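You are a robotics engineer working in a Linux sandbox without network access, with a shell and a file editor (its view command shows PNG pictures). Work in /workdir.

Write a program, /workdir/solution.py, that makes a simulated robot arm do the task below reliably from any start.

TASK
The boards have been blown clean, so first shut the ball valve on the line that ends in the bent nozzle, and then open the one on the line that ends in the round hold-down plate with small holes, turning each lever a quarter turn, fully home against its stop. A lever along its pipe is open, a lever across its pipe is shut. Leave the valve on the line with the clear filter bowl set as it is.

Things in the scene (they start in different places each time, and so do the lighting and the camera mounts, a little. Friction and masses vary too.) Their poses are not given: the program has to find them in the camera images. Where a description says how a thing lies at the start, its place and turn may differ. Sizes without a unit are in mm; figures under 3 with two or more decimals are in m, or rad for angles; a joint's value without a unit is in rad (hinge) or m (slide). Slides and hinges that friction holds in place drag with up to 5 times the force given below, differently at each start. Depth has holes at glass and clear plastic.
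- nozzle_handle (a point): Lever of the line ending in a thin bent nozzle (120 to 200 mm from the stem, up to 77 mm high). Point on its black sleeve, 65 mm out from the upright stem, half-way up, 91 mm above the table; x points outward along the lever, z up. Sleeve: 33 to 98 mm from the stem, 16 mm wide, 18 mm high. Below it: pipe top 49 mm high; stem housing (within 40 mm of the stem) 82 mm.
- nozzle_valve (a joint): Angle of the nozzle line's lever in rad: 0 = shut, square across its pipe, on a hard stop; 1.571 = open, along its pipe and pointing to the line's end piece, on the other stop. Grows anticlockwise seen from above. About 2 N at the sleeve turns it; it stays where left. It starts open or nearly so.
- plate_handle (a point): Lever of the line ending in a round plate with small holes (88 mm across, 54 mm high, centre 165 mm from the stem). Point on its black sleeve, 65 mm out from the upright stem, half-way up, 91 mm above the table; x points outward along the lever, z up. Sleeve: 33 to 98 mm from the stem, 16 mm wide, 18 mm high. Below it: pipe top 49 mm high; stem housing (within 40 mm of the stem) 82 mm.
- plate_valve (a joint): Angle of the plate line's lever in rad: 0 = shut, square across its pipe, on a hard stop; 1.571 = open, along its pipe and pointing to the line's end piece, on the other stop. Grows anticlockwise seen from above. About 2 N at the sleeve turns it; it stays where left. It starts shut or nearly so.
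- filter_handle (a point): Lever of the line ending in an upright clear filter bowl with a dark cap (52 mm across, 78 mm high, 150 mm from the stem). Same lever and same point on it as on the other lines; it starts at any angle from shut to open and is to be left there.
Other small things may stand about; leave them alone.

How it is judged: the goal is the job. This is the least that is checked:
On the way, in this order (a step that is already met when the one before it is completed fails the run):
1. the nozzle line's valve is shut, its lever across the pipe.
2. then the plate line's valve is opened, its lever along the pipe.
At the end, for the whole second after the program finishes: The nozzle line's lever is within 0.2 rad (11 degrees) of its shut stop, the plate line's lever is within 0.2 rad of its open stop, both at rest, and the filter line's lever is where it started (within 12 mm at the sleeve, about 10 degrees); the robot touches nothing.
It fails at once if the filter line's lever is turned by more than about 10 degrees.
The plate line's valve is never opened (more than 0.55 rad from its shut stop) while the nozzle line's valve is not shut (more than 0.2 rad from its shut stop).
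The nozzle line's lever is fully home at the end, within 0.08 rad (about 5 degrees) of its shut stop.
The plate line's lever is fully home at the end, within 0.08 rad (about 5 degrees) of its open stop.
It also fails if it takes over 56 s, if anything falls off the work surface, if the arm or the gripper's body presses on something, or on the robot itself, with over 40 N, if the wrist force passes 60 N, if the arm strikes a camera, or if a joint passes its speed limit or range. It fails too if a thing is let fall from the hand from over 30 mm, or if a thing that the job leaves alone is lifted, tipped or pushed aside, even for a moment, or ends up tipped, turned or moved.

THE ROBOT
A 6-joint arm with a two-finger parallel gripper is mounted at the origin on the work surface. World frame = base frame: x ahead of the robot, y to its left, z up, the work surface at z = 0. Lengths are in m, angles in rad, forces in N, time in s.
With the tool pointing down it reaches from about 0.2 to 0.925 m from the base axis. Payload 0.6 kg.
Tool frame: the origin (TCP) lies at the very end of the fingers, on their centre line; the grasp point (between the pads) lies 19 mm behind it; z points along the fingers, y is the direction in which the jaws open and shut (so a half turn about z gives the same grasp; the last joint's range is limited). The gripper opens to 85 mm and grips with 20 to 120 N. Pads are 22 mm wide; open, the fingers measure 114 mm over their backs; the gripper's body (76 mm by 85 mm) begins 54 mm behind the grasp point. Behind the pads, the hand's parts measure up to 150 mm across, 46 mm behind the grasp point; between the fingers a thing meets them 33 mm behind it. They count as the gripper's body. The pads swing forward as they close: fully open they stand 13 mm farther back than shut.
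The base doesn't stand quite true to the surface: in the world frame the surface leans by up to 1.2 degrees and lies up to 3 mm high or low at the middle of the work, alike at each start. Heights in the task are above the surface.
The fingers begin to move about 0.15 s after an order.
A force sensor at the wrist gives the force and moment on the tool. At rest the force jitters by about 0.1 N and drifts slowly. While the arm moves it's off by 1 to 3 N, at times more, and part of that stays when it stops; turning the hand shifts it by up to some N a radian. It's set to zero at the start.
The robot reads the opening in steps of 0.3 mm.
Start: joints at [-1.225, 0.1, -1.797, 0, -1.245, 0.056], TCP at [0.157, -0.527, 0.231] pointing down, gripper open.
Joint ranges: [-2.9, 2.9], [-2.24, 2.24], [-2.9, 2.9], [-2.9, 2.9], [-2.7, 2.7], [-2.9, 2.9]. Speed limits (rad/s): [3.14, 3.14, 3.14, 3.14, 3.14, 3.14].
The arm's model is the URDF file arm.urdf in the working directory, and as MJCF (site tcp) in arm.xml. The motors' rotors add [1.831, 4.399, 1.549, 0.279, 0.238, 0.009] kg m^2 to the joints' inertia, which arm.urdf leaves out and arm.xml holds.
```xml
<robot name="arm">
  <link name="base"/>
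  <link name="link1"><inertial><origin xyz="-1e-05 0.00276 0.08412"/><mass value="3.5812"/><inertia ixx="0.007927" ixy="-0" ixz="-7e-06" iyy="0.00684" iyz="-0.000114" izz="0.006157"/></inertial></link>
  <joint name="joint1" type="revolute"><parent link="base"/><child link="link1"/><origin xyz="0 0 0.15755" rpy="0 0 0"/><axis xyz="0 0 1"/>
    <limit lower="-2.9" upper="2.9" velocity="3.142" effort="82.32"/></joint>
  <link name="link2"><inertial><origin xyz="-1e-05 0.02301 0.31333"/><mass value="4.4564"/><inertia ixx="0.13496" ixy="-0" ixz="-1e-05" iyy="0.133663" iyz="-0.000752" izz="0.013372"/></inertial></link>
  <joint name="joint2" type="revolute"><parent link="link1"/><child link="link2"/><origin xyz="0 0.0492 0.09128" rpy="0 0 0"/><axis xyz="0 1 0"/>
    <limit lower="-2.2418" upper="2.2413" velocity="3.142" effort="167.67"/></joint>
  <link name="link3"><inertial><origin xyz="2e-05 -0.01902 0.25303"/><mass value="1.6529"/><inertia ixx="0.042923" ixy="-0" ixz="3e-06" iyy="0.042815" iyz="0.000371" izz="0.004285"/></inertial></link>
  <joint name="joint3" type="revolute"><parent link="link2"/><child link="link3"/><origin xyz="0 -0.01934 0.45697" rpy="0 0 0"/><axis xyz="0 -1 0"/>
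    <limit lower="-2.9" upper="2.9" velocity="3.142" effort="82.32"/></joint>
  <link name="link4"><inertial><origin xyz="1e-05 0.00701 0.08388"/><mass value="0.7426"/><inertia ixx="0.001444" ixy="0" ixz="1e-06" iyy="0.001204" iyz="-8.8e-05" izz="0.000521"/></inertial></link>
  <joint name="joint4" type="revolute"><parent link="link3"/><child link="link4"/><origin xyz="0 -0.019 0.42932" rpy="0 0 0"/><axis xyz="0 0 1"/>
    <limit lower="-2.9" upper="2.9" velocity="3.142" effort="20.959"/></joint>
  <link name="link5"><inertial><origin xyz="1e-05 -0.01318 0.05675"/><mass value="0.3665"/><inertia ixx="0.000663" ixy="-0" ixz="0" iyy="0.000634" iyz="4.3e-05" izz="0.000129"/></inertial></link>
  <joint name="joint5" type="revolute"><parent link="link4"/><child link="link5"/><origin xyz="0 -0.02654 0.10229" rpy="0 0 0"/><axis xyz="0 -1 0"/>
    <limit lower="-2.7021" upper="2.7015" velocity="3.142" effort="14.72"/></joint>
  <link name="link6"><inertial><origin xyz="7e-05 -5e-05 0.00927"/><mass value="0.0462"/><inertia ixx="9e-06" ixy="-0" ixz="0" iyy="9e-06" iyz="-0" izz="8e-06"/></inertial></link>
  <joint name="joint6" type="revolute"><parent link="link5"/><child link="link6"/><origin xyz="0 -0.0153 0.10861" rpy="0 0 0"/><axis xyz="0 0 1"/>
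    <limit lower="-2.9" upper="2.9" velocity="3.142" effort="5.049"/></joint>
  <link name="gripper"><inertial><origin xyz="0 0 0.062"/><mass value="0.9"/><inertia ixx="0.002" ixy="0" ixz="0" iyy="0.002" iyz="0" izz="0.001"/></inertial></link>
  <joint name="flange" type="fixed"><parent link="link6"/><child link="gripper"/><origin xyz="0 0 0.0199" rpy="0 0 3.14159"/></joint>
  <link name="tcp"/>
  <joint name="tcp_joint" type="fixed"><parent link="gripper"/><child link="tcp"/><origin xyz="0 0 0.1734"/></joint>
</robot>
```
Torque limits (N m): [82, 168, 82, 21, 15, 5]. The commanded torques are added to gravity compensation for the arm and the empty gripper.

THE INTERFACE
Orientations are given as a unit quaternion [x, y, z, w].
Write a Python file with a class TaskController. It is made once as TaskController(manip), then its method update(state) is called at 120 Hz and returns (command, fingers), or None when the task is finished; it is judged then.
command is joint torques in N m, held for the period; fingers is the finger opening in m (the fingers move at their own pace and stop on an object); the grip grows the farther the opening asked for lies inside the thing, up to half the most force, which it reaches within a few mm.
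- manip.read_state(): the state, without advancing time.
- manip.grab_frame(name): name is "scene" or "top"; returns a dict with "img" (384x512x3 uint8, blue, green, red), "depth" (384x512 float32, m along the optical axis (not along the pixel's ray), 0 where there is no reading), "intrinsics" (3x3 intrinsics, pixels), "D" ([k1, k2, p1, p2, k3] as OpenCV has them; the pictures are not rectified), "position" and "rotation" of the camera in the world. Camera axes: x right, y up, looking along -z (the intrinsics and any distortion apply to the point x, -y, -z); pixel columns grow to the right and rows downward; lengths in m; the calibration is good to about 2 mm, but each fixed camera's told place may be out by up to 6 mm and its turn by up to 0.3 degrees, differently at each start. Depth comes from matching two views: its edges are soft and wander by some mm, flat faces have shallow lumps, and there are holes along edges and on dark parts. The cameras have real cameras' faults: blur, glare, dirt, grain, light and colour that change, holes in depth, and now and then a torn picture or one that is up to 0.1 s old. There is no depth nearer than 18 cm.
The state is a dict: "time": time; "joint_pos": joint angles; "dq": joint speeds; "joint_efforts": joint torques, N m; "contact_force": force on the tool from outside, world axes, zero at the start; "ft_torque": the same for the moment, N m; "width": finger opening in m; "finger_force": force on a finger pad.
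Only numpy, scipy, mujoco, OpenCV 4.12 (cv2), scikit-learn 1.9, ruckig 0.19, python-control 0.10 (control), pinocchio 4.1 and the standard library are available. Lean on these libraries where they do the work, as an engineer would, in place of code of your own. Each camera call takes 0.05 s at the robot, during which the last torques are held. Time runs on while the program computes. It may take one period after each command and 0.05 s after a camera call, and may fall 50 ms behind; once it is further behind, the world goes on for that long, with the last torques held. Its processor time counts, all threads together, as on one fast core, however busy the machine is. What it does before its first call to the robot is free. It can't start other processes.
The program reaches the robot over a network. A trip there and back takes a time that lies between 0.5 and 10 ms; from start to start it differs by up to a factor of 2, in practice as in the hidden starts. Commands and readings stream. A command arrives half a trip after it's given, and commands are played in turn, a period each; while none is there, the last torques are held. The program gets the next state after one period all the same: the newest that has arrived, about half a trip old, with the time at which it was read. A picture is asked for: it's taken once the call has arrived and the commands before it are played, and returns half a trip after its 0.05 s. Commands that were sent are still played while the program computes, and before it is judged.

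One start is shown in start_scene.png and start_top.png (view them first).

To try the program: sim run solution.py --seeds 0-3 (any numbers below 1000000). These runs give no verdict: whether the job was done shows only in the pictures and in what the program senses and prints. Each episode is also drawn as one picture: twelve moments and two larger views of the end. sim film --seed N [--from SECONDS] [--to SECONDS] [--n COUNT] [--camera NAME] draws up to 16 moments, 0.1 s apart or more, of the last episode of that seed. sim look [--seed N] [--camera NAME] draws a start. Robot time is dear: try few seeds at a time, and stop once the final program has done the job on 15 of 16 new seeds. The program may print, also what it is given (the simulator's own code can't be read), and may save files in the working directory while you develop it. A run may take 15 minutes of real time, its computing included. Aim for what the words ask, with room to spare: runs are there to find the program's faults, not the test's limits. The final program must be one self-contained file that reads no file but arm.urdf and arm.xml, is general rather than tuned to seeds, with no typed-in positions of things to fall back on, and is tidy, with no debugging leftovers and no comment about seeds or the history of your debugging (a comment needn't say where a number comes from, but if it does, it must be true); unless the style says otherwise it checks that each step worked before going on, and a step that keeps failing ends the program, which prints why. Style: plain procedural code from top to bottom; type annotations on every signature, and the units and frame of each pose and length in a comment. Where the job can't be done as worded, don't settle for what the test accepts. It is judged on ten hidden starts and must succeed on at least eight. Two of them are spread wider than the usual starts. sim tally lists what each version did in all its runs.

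View /workdir/start_scene.png

View /workdir/start_top.png

```bash
cd /workdir; ls -la; cat arm.xml; sim --help; nproc
```

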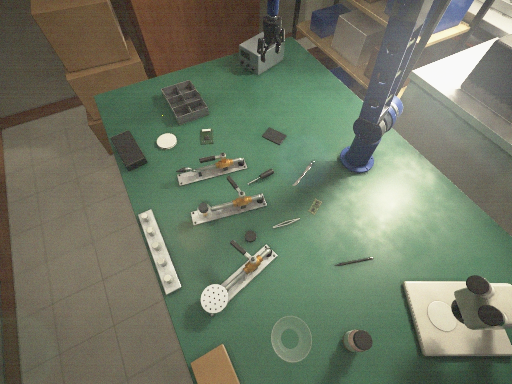

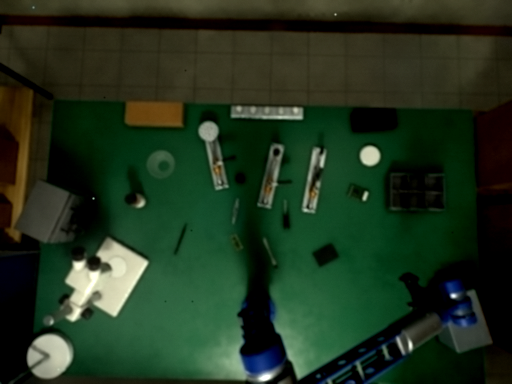

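```text
total 544
drwxr-xr-x  3 agent agent   4096 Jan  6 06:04 .
drwxr-xr-x 23 root  root    4096 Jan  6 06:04 ..
-rw-r--r--  1 agent agent   3026 Jan  1  1970 arm.urdf
-rw-r--r--  1 agent agent   2065 Jan  1  1970 arm.xml
drwxr-xr-x  2 agent agent   4096 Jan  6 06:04 pics
-rw-r--r--  1 agent agent 347314 Jan  1  1970 start_scene.png
-rw-r--r--  1 agent agent 187214 Jan  1  1970 start_top.png
<mujoco model="arm">
  <compiler angle="radian" eulerseq="XYZ"/>
  <worldbody>
    <body name="link1" pos="0 0 0.15755" euler="0 0 0">
      <joint name="joint1" axis="0 0 1" range="-2.9 2.9" armature="1.83"/>
      <inertial pos="-1e-05 0.00276 0.08412" mass="3.5812" fullinertia="0.007927 0.00684 0.006157 -0 -7e-06 -0.000114"/>
      <body name="link2" pos="0 0.0492 0.09128" euler="0 0 0">
        <joint name="joint2" axis="0 1 0" range="-2.2418 2.2413" armature="4.4"/>
        <inertial pos="-1e-05 0.02301 0.31333" mass="4.4564" fullinertia="0.13496 0.133663 0.013372 -0 -1e-05 -0.000752"/>
        <body name="link3" pos="0 -0.01934 0.45697" euler="0 0 0">
          <joint name="joint3" axis="0 -1 0" range="-2.9 2.9" armature="1.55"/>
          <inertial pos="2e-05 -0.01902 0.25303" mass="1.6529" fullinertia="0.042923 0.042815 0.004285 -0 3e-06 0.000371"/>
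          <body name="link4" pos="0 -0.019 0.42932" euler="0 0 0">
            <joint name="joint4" axis="0 0 1" range="-2.9 2.9" armature="0.279"/>
            <inertial pos="1e-05 0.00701 0.08388" mass="0.7426" fullinertia="0.001444 0.001204 0.000521 0 1e-06 -8.8e-05"/>
            <body name="link5" pos="0 -0.02654 0.10229" euler="0 0 0">
              <joint name="joint5" axis="0 -1 0" range="-2.7021 2.7015" armature="0.238"/>
              <inertial pos="1e-05 -0.01318 0.05675" mass="0.3665" fullinertia="0.000663 0.000634 0.000129 -0 0 4.3e-05"/>
              <body name="link6" pos="0 -0.0153 0.10861" euler="0 0 0">
                <joint name="joint6" axis="0 0 1" range="-2.9 2.9" armature="0.00859"/>
                <inertial pos="7e-05 -5e-05 0.00927" mass="0.0462" fullinertia="9e-06 9e-06 8e-06 -0 0 -0"/>
                <body name="gripper" pos="0 0 0.0199" euler="0 0 3.14159">
                  <inertial pos="0 0 0.062" mass="0.9" diaginertia="0.002 0.002 0.001"/>
                  <site name="tcp" pos="0 0 0.1734"/>
                </body>
              </body>
            </body>
          </body>
        </body>
      </body>
    </body>
  </worldbody>
</mujoco>usage: sim [-h] {run,look,film,tally} ...

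positional arguments:
  {run,look,film,tally}

options:
  -h, --help            show this help message and exit
4
```

```bash
cd /workdir; sim run --help; sim look --help; sim film --help; ls pics; for s in 1 2; do sim look --seed $s; done; ls pics
python -c "
import cv2
a=cv2.imread('start_scene.png')[130:330,150:330]; b=cv2.imread('start_top.png')[100:240,180:350]
cv2.imwrite('z1.png',cv2.resize(a,None,fx=5,fy=5,interpolation=cv2.INTER_CUBIC));cv2.imwrite('z2.png',cv2.resize(b,None,fx=6,fy=6,interpolation=cv2.INTER_CUBIC))"
```

View /workdir/z1.png

View /workdir/z2.png

```text
usage: sim run [-h] [--seeds SEEDS] [--film] program

positional arguments:
  program

options:
  -h, --help     show this help message and exit
  --seeds SEEDS
  --film
usage: sim look [-h] [--seed SEED] [--camera CAMERA]

options:
  -h, --help       show this help message and exit
  --seed SEED
  --camera CAMERA
usage: sim film [-h] [--seed SEED] [--from START] [--to STOP] [--n N]
                [--camera CAMERA]

options:
  -h, --help       show this help message and exit
  --seed SEED
  --from START
  --to STOP
  --n N
  --camera CAMERA
picture: /workdir/pics/look_1.png
picture: /workdir/pics/look_2.png
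look_1.png
look_2.png
```

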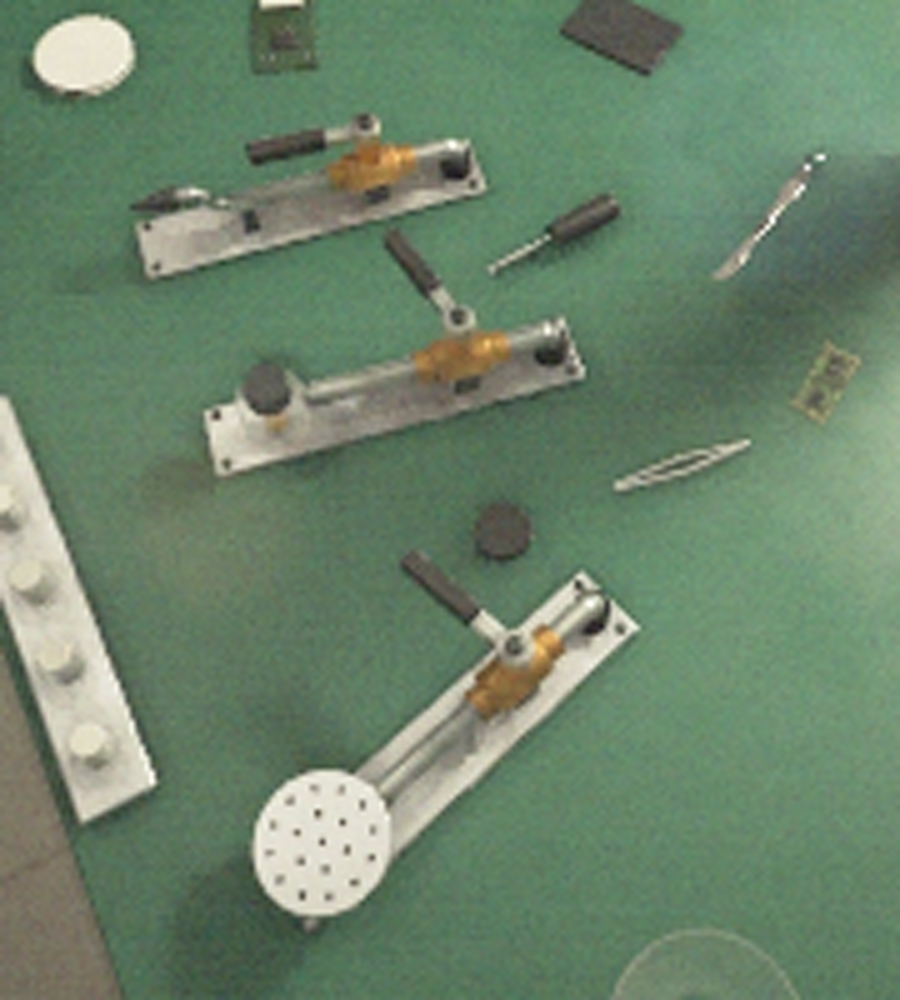

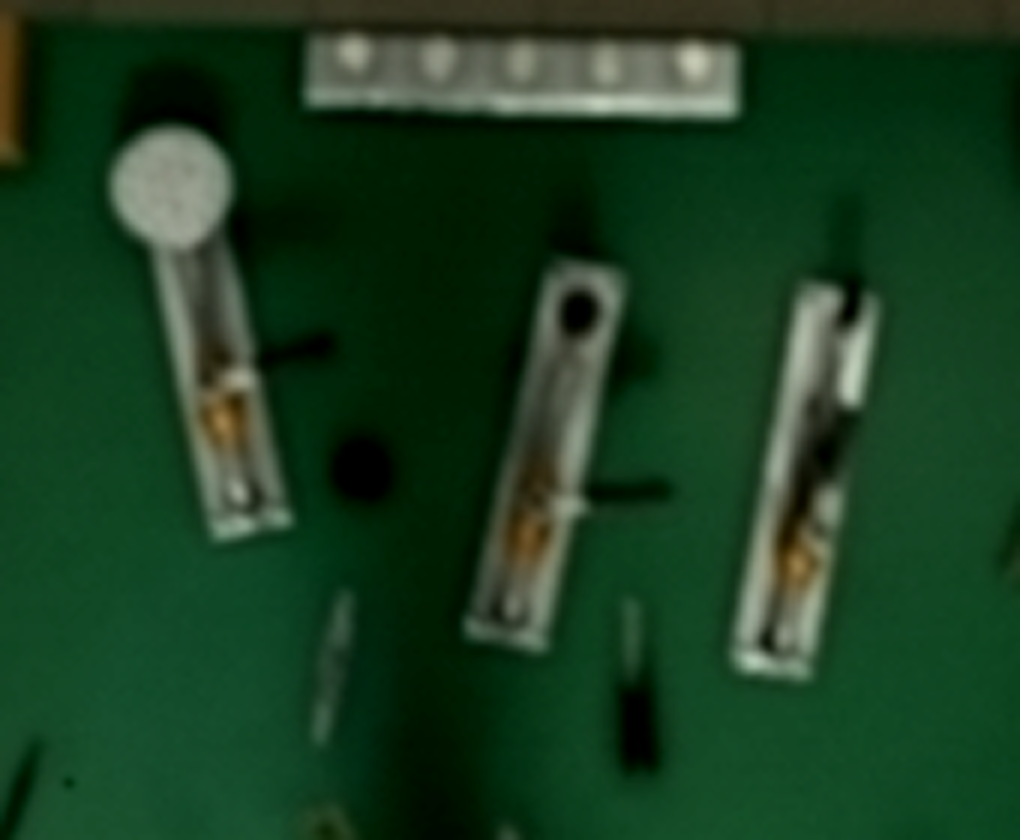

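View /workdir/pics/look_1.png

View /workdir/pics/look_2.png

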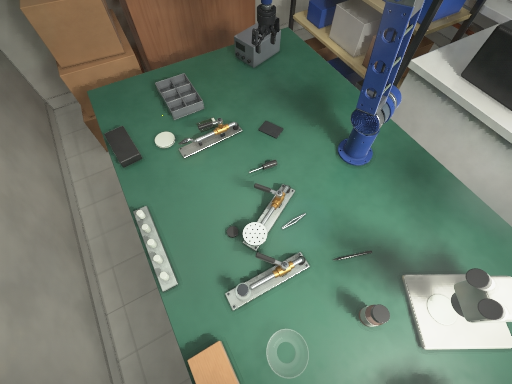

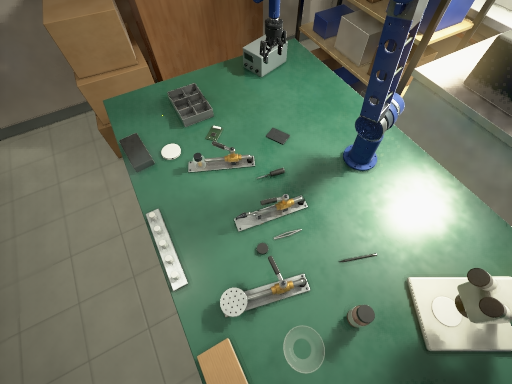

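```bash
cd /workdir; mkdir -p data; cat > capture.py <<'E'
import numpy as np, pickle, time, os
class TaskController:
    def __init__(s, manip):
        s.m=manip; st=manip.read_state(); s.q0=np.array(st['joint_pos']); s.fr=[]; s.n=0; s.st=[]
    def update(s, st):
        s.n+=1; s.st.append(st)
        if s.n%3==0 and len(s.fr)<10:
            f=s.m.grab_frame(['scene','top'][len(s.fr)%2]); s.fr.append(f)
        if len(s.fr)>=10:
            pickle.dump((s.fr,s.st),open('/workdir/data/cap_%d.pkl'%time.time_ns(),'wb')); print(st); return None
        return np.zeros(6),0.085
E
time sim run capture.py --seeds 0-0;  ls data
```

```text
seed 0: ran (2.16 s)
  peaks (forces smoothed over 0.04 s; joint_speed as a share of its limit): {'wrist_N': 0.06, 'joint_speed': 0.0}
  printed:
    {'time': 0.7917, 'joint_pos': array([-1.22456887e+00,  1.00281237e-01, -1.79841688e+00,  8.80278938e-05,
           -1.24478547e+00,  5.63971945e-02]), 'dq': array([ 3.92501301e-04, -1.86913078e-04, -4.11816704e-04,  9.87942568e-05,
            6.53645272e-04,  1.44790684e-04]), 'joint_efforts': array([-1.29429559e-01, -1.70927200e+01,  1.38628964e+01, -4.61914228e-01,
           -1.94077251e-02, -6.25399246e-03]), 'contact_force': array([ 0.03478429,  0.04854154, -0.04673719]), 'ft_torque': array([-0.00018747, -0.00105497,  0.00024094]), 'finger_force': 0.0, 'width': 0.084906}
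seed 0 drawn, picture: /workdir/pics/film_1_0.png
1 run
cap_1799215510561717273.pkl

real	0m12.644s
user	0m0.026s
sys	0m0.015s
```

```bash
cd /workdir; mv data/cap_* data/s0.pkl; for s in 1 2 3 4 5 6 7 8 9 10 11; do sim run capture.py --seeds $s-$s >/dev/null; mv data/cap_* data/s$s.pkl; done
cat > v1.py <<'E'
import pickle,numpy as np,cv2
np.set_printoptions(precision=4,suppress=True)
rows=[];rows2=[]
for s in range(12):
    fr,st=pickle.load(open(f'data/s{s}.pkl','rb'))
    if s<3:
        for f in fr[:2]: print({k:v for k,v in f.items() if k not in('img','depth')})
    rows.append(fr[0]['img']);rows2.append(fr[1]['img'])
for n,r in(('a',rows),('b',rows2)):
    cv2.imwrite(n+'.png',np.vstack([np.hstack(r[i*4:i*4+4]) for i in range(3)]))
E
python v1.py
```

View /workdir/a.png

View /workdir/b.png

```text
{'intrinsics': array([[265.7422,   0.    , 255.5   ],
       [  0.    , 265.7422, 191.5   ],
       [  0.    ,   0.    ,   1.    ]]), 'D': array([ 0.001 , -0.0002,  0.    ,  0.    ,  0.    ]), 'position': array([0.7378, 0.4564, 0.9728]), 'rotation': array([0.0598, 0.2535, 0.9382, 0.228 ])}
{'intrinsics': array([[279.7547,   0.    , 256.5773],
       [  0.    , 279.584 , 195.4253],
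       [  0.    ,   0.    ,   1.    ]]), 'D': array([0., 0., 0., 0., 0.]), 'position': array([0.3678, 0.0038, 1.2556]), 'rotation': array([-0.0477,  0.0518,  0.7078, -0.7029])}
{'intrinsics': array([[265.7422,   0.    , 255.5   ],
       [  0.    , 265.7422, 191.5   ],
       [  0.    ,   0.    ,   1.    ]]), 'D': array([ 0.001 , -0.0002,  0.    ,  0.    ,  0.    ]), 'position': array([0.741 , 0.4349, 0.9345]), 'rotation': array([0.0617, 0.2491, 0.9348, 0.2456])}
{'intrinsics': array([[279.7547,   0.    , 256.5773],
       [  0.    , 279.584 , 195.4253],
       [  0.    ,   0.    ,   1.    ]]), 'D': array([0., 0., 0., 0., 0.]), 'position': array([0.35  , 0.0144, 1.2764]), 'rotation': array([-0.0526,  0.0533,  0.7121, -0.698 ])}
{'intrinsics': array([[265.7422,   0.    , 255.5   ],
       [  0.    , 265.7422, 191.5   ],
       [  0.    ,   0.    ,   1.    ]]), 'D': array([ 0.001 , -0.0002,  0.    ,  0.    ,  0.    ]), 'position': array([0.7573, 0.4626, 0.9588]), 'rotation': array([0.0552, 0.2646, 0.9323, 0.2401])}
{'intrinsics': array([[279.7547,   0.    , 256.5773],
       [  0.    , 279.584 , 195.4253],
       [  0.    ,   0.    ,   1.    ]]), 'D': array([0., 0., 0., 0., 0.]), 'position': array([0.3614, 0.0314, 1.2818]), 'rotation': array([ 0.0409, -0.0616, -0.6994,  0.7109])}
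```

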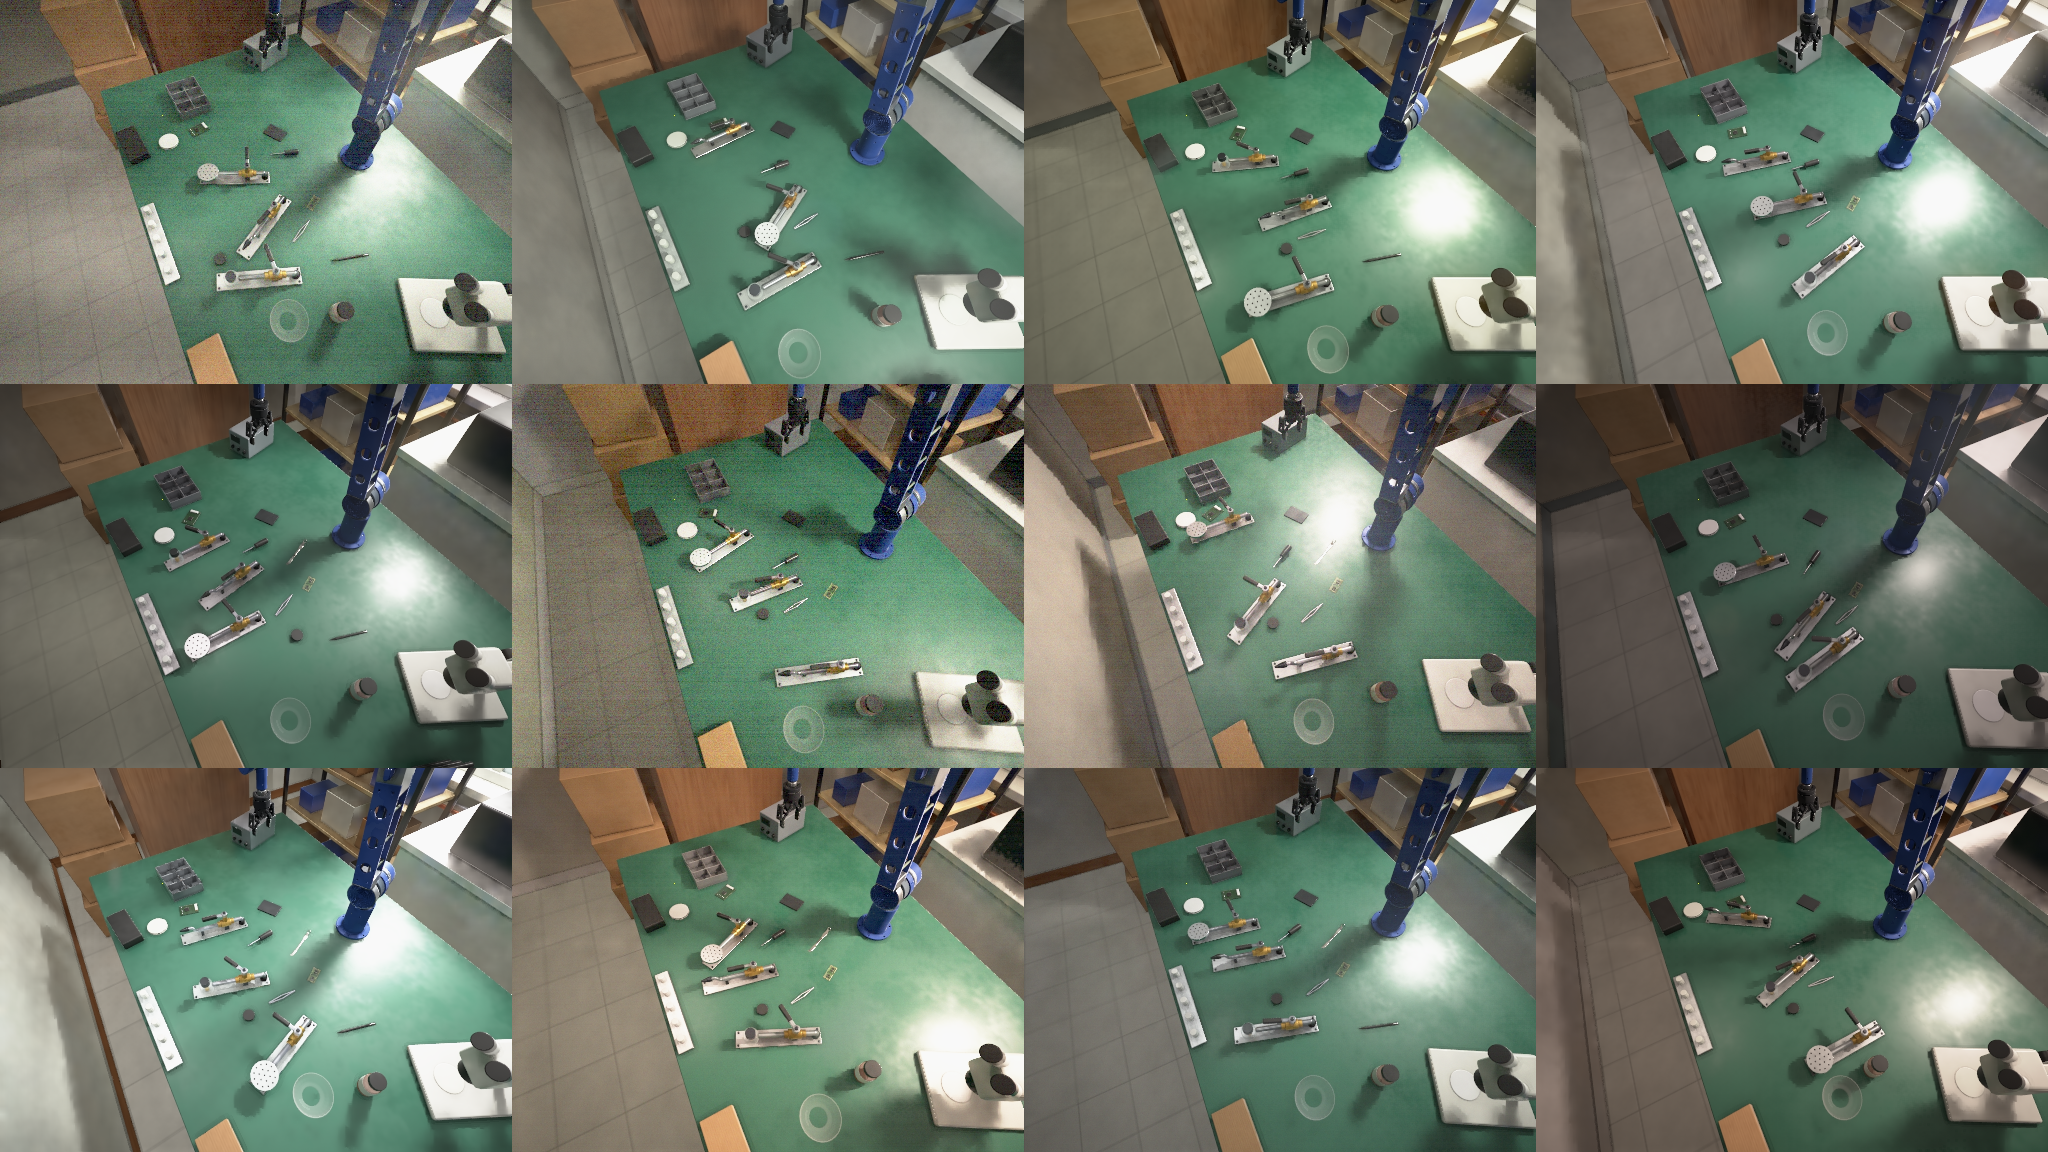

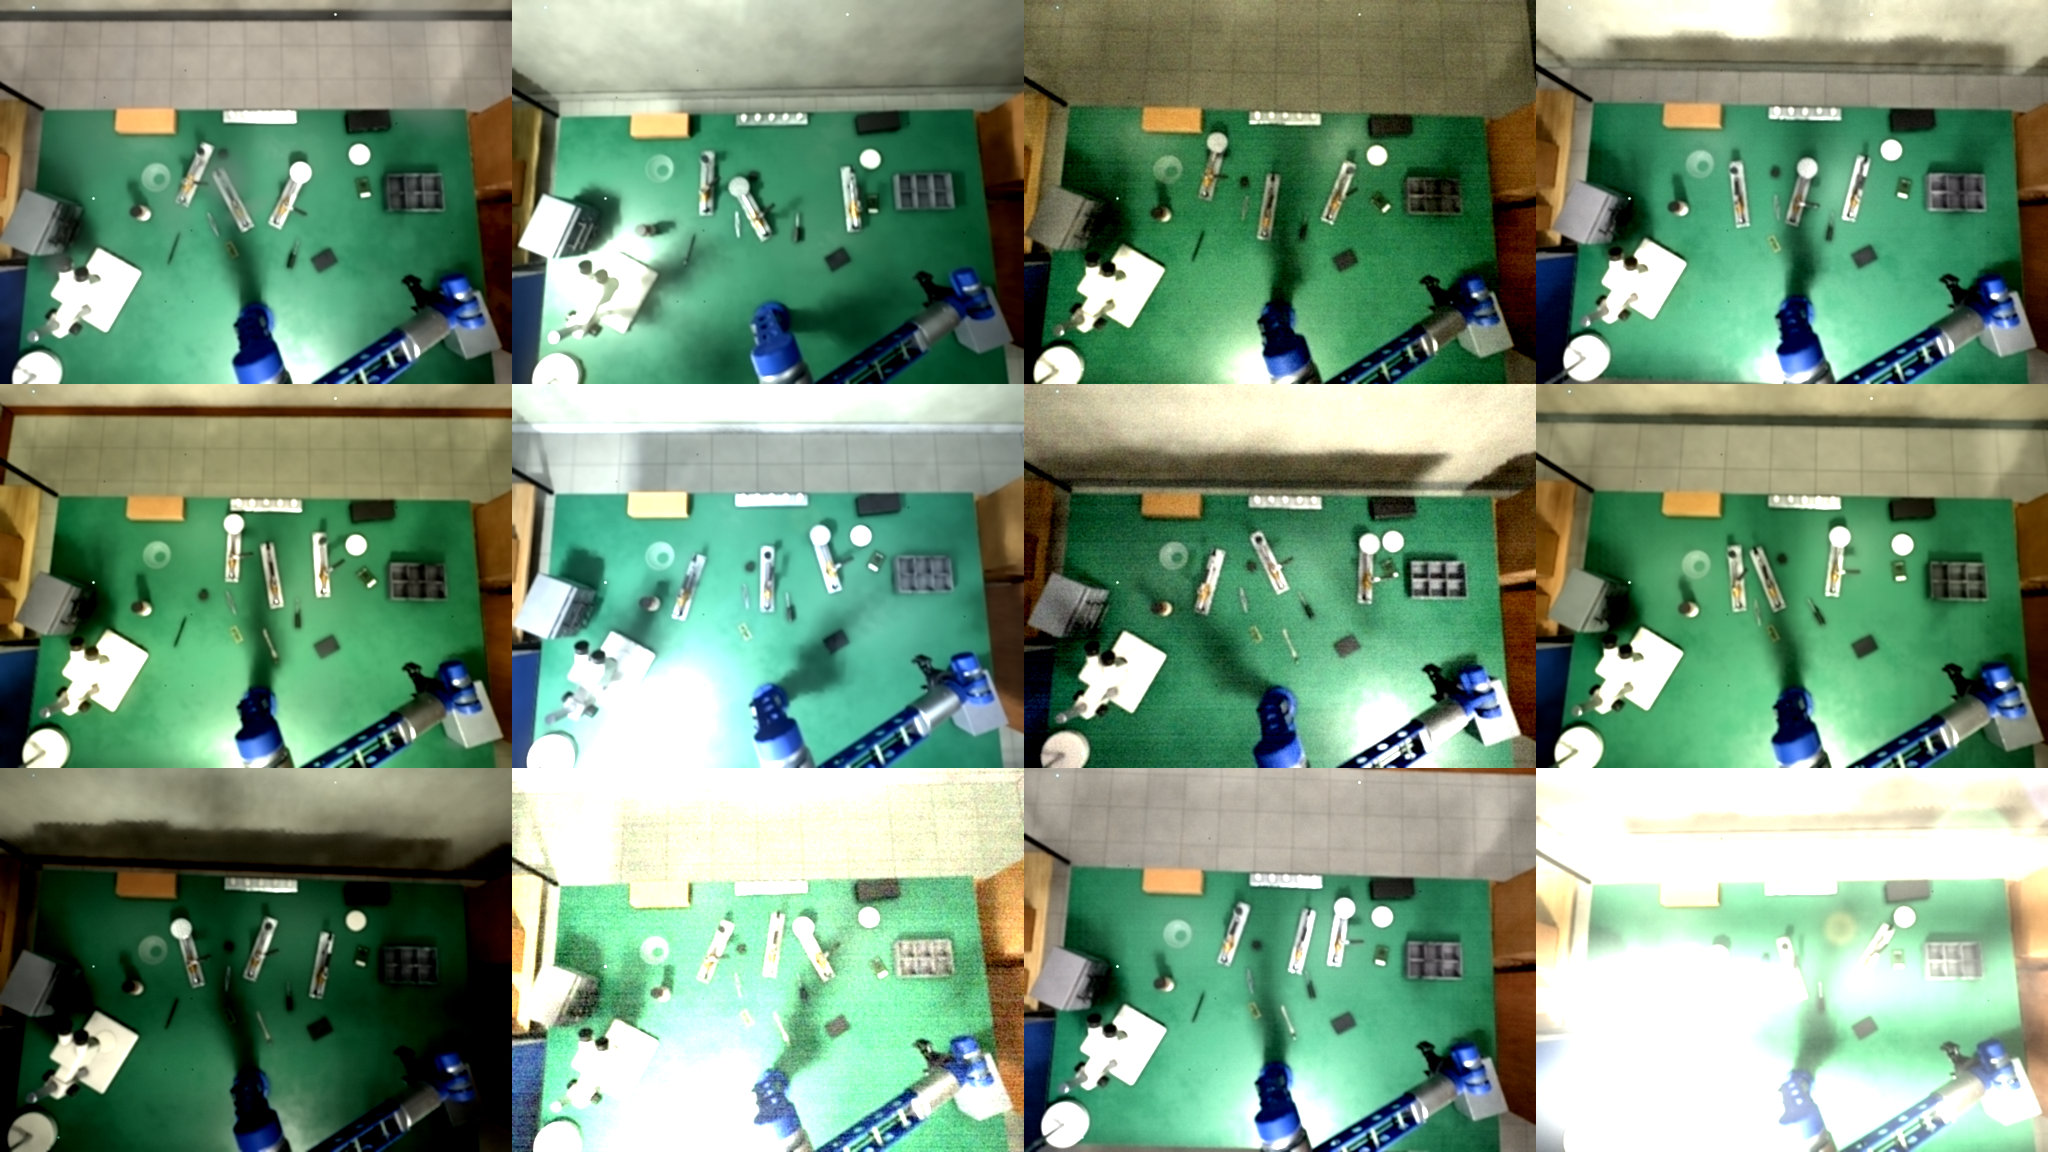

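```bash
cd /workdir; cat > lib.py <<'E'
import pickle,numpy as np,cv2,warnings
from scipy.spatial.transform import Rotation as Rot
warnings.simplefilter('ignore')
np.set_printoptions(precision=4,suppress=True,linewidth=200)
def load(s): return pickle.load(open(f'data/s{s}.pkl','rb'))[0]
def cloud(f,d):
    v,u=np.mgrid[:384,:512]
    n=cv2.undistortPoints(np.stack([u,v],-1).reshape(-1,1,2).astype(np.float32),f['intrinsics'],f['D']).reshape(384,512,2)
    p=np.dstack([n[...,0]*d,-n[...,1]*d,-d])
    return p@Rot.from_quat(f['rotation']).as_matrix().T+f['position']
def med(fs):
    d=np.stack([f['depth'] for f in fs]);d[d==0]=np.nan
    return np.nanmedian(d,0), np.median(np.stack([f['img'] for f in fs]),0).astype(np.uint8)
def plane(P):
    m=(P[...,0]>.2)&(P[...,0]<.7)&(abs(P[...,1])<.45)&(abs(P[...,2])<.03)
    p=P[m];A=np.c_[p[:,:2]-[.5,0],np.ones(len(p))];k=np.ones(len(p),bool)
    for t in(.01,.005,.003,.003):
        c=np.linalg.lstsq(A[k],p[k,2],rcond=None)[0];r=p[:,2]-A@c;k=abs(r)<t
    return c,np.median(abs(r))
E
cat > v2.py <<'E'
from lib import *
out=[]
for s in range(12):
    fr=load(s);row=[]
    for c,(sl) in enumerate([np.s_[100:340,130:370],np.s_[110:270,150:390]]):
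        d,im=med(fr[c::2]);P=cloud(fr[c],d);pl,r=plane(P);print(s,c,pl,r,[round(float(f['img'].mean())) for f in fr[c::2]])
        h=P[...,2]-(P[...,0]-.5)*pl[0]-P[...,1]*pl[1]-pl[2]
        col=cv2.applyColorMap(np.clip((np.nan_to_num(h)+.01)/.12*255,0,255).astype(np.uint8),cv2.COLORMAP_TURBO);col[np.isnan(h)]=255
        for x in(im,col): row.append(cv2.resize(x[sl],(int(x[sl].shape[1]*480/x[sl].shape[0]),480),interpolation=cv2.INTER_NEAREST))
    out.append(np.hstack(row))
cv2.imwrite('a.png',np.vstack([out[i] for i in(0,1,11)]))
E
python v2.py
```

View /workdir/a.png

```text
0 0 [ 0.0059 -0.0002 -0.0005] 0.0016684949349846723 [120, 126, 122, 129, 121]
0 1 [ 0.0104 -0.0009  0.0003] 0.0023844228151288544 [117, 137, 135, 124, 123]
1 0 [ 0.0119 -0.0009 -0.0048] 0.0015670506658835475 [111, 107, 112, 108, 109]
1 1 [ 0.0113  0.0018 -0.0044] 0.0025940216682126967 [118, 114, 118, 118, 118]
2 0 [ 0.0112  0.002  -0.005 ] 0.0016850549238977709 [110, 109, 110, 109, 112]
2 1 [ 0.0138 -0.0034  0.0055] 0.0024026237098331345 [86, 72, 85, 85, 78]
3 0 [ 0.0123 -0.0057 -0.0009] 0.00165797125165533 [117, 118, 117, 117, 117]
3 1 [ 0.0108 -0.0072 -0.0047] 0.002527697213060066 [123, 128, 137, 128, 139]
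4 0 [ 0.0083 -0.0037  0.0019] 0.0015990201985739399 [98, 101, 98, 103, 99]
4 1 [ 0.0101 -0.0041  0.0027] 0.0025200175355941335 [109, 102, 102, 107, 101]
5 0 [ 0.0088 -0.0054  0.0027] 0.0016371801275598225 [110, 108, 105, 107, 106]
5 1 [ 0.0104 -0.0026  0.0012] 0.002480179065127107 [165, 165, 174, 170, 165]
6 0 [ 0.0136 -0.0041  0.0009] 0.0016041977878153031 [120, 118, 120, 121, 120]
6 1 [ 0.0106 -0.0072 -0.0023] 0.002457369611907083 [121, 117, 117, 116, 121]
7 0 [ 0.0082 -0.002   0.001 ] 0.0015610432284316128 [69, 70, 71, 68, 70]
7 1 [ 0.0158 -0.0056  0.0005] 0.0024080443569192513 [114, 114, 114, 97, 114]
8 0 [ 0.0126 -0.0079 -0.0048] 0.0016866806297233918 [132, 132, 135, 132, 132]
8 1 [ 0.0108 -0.0033  0.0005] 0.0024349617712801285 [53, 55, 56, 65, 56]
9 0 [ 0.0133  0.0003 -0.0006] 0.001618000594452602 [121, 122, 122, 124, 122]
9 1 [ 0.012  -0.0046  0.0012] 0.0024184496289073195 [206, 210, 210, 210, 210]
10 0 [ 0.014  -0.0019 -0.0048] 0.0015779817452689438 [103, 103, 103, 103, 103]
10 1 [ 0.0102  0.0001 -0.0021] 0.002433683607706496 [133, 145, 133, 126, 133]
11 0 [ 0.0086 -0.0043 -0.0018] 0.0016702903512860576 [90, 90, 90, 90, 90]
11 1 [ 0.0054 -0.0041  0.0042] 0.0024929052142361402 [230, 233, 230, 230, 231]
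```

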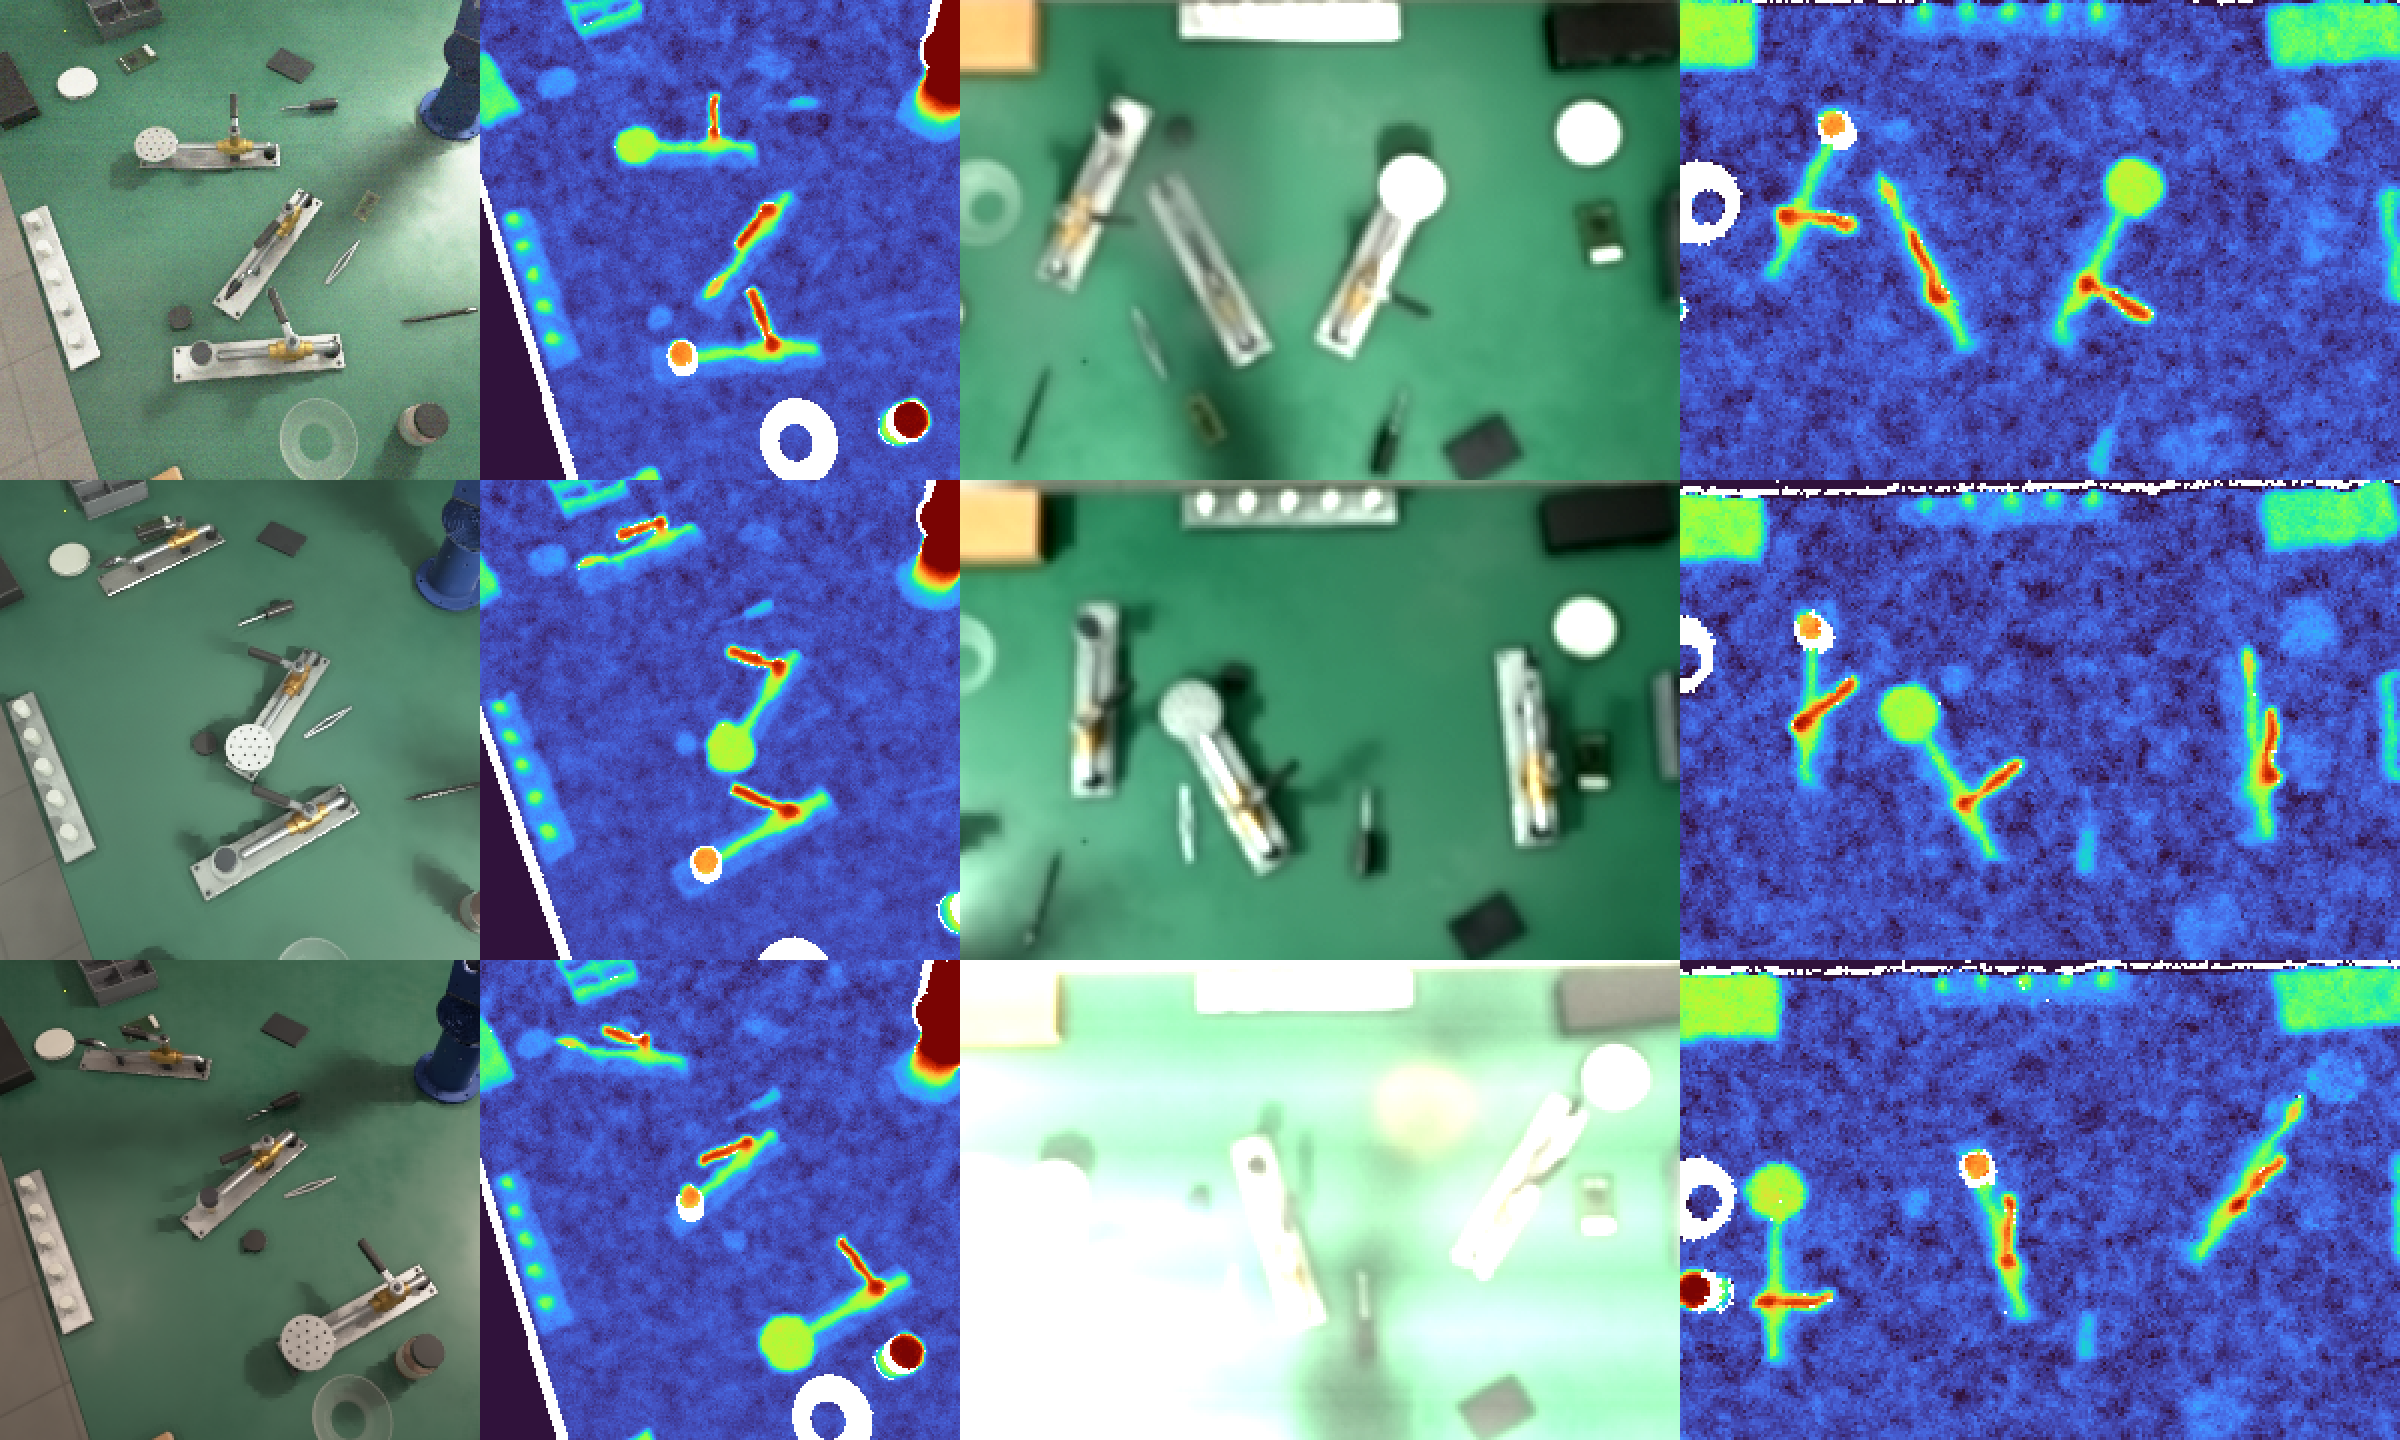

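```bash
cd /workdir; cat > v3.py <<'E'
from lib import *
out=[]
for s in range(12):
    fr=load(s);row=[]
    for c in (0,1):
        d,im=med(fr[c::2]);P=cloud(fr[c],d);pl,r=plane(P)
        h=P[...,2]-(P[...,0]-.5)*pl[0]-P[...,1]*pl[1]-pl[2]
        m=h>.02;p=P[m];hh=h[m];o=np.argsort(hh)
        im=np.zeros((600,1100,3),np.uint8)
        col=cv2.applyColorMap(np.clip((hh+.01)/.12*255,0,255).astype(np.uint8),cv2.COLORMAP_TURBO)[:,0]
        for i in o: cv2.circle(im,(int((.55-p[i,1])*1000),int((.85-p[i,0])*1000)),2,col[i].tolist(),-1)
        row.append(im)
    out.append(np.hstack(row))
cv2.imwrite('a.png',np.vstack([out[i] for i in(1,7,9)]))
E
python v3.py
```

View /workdir/a.png

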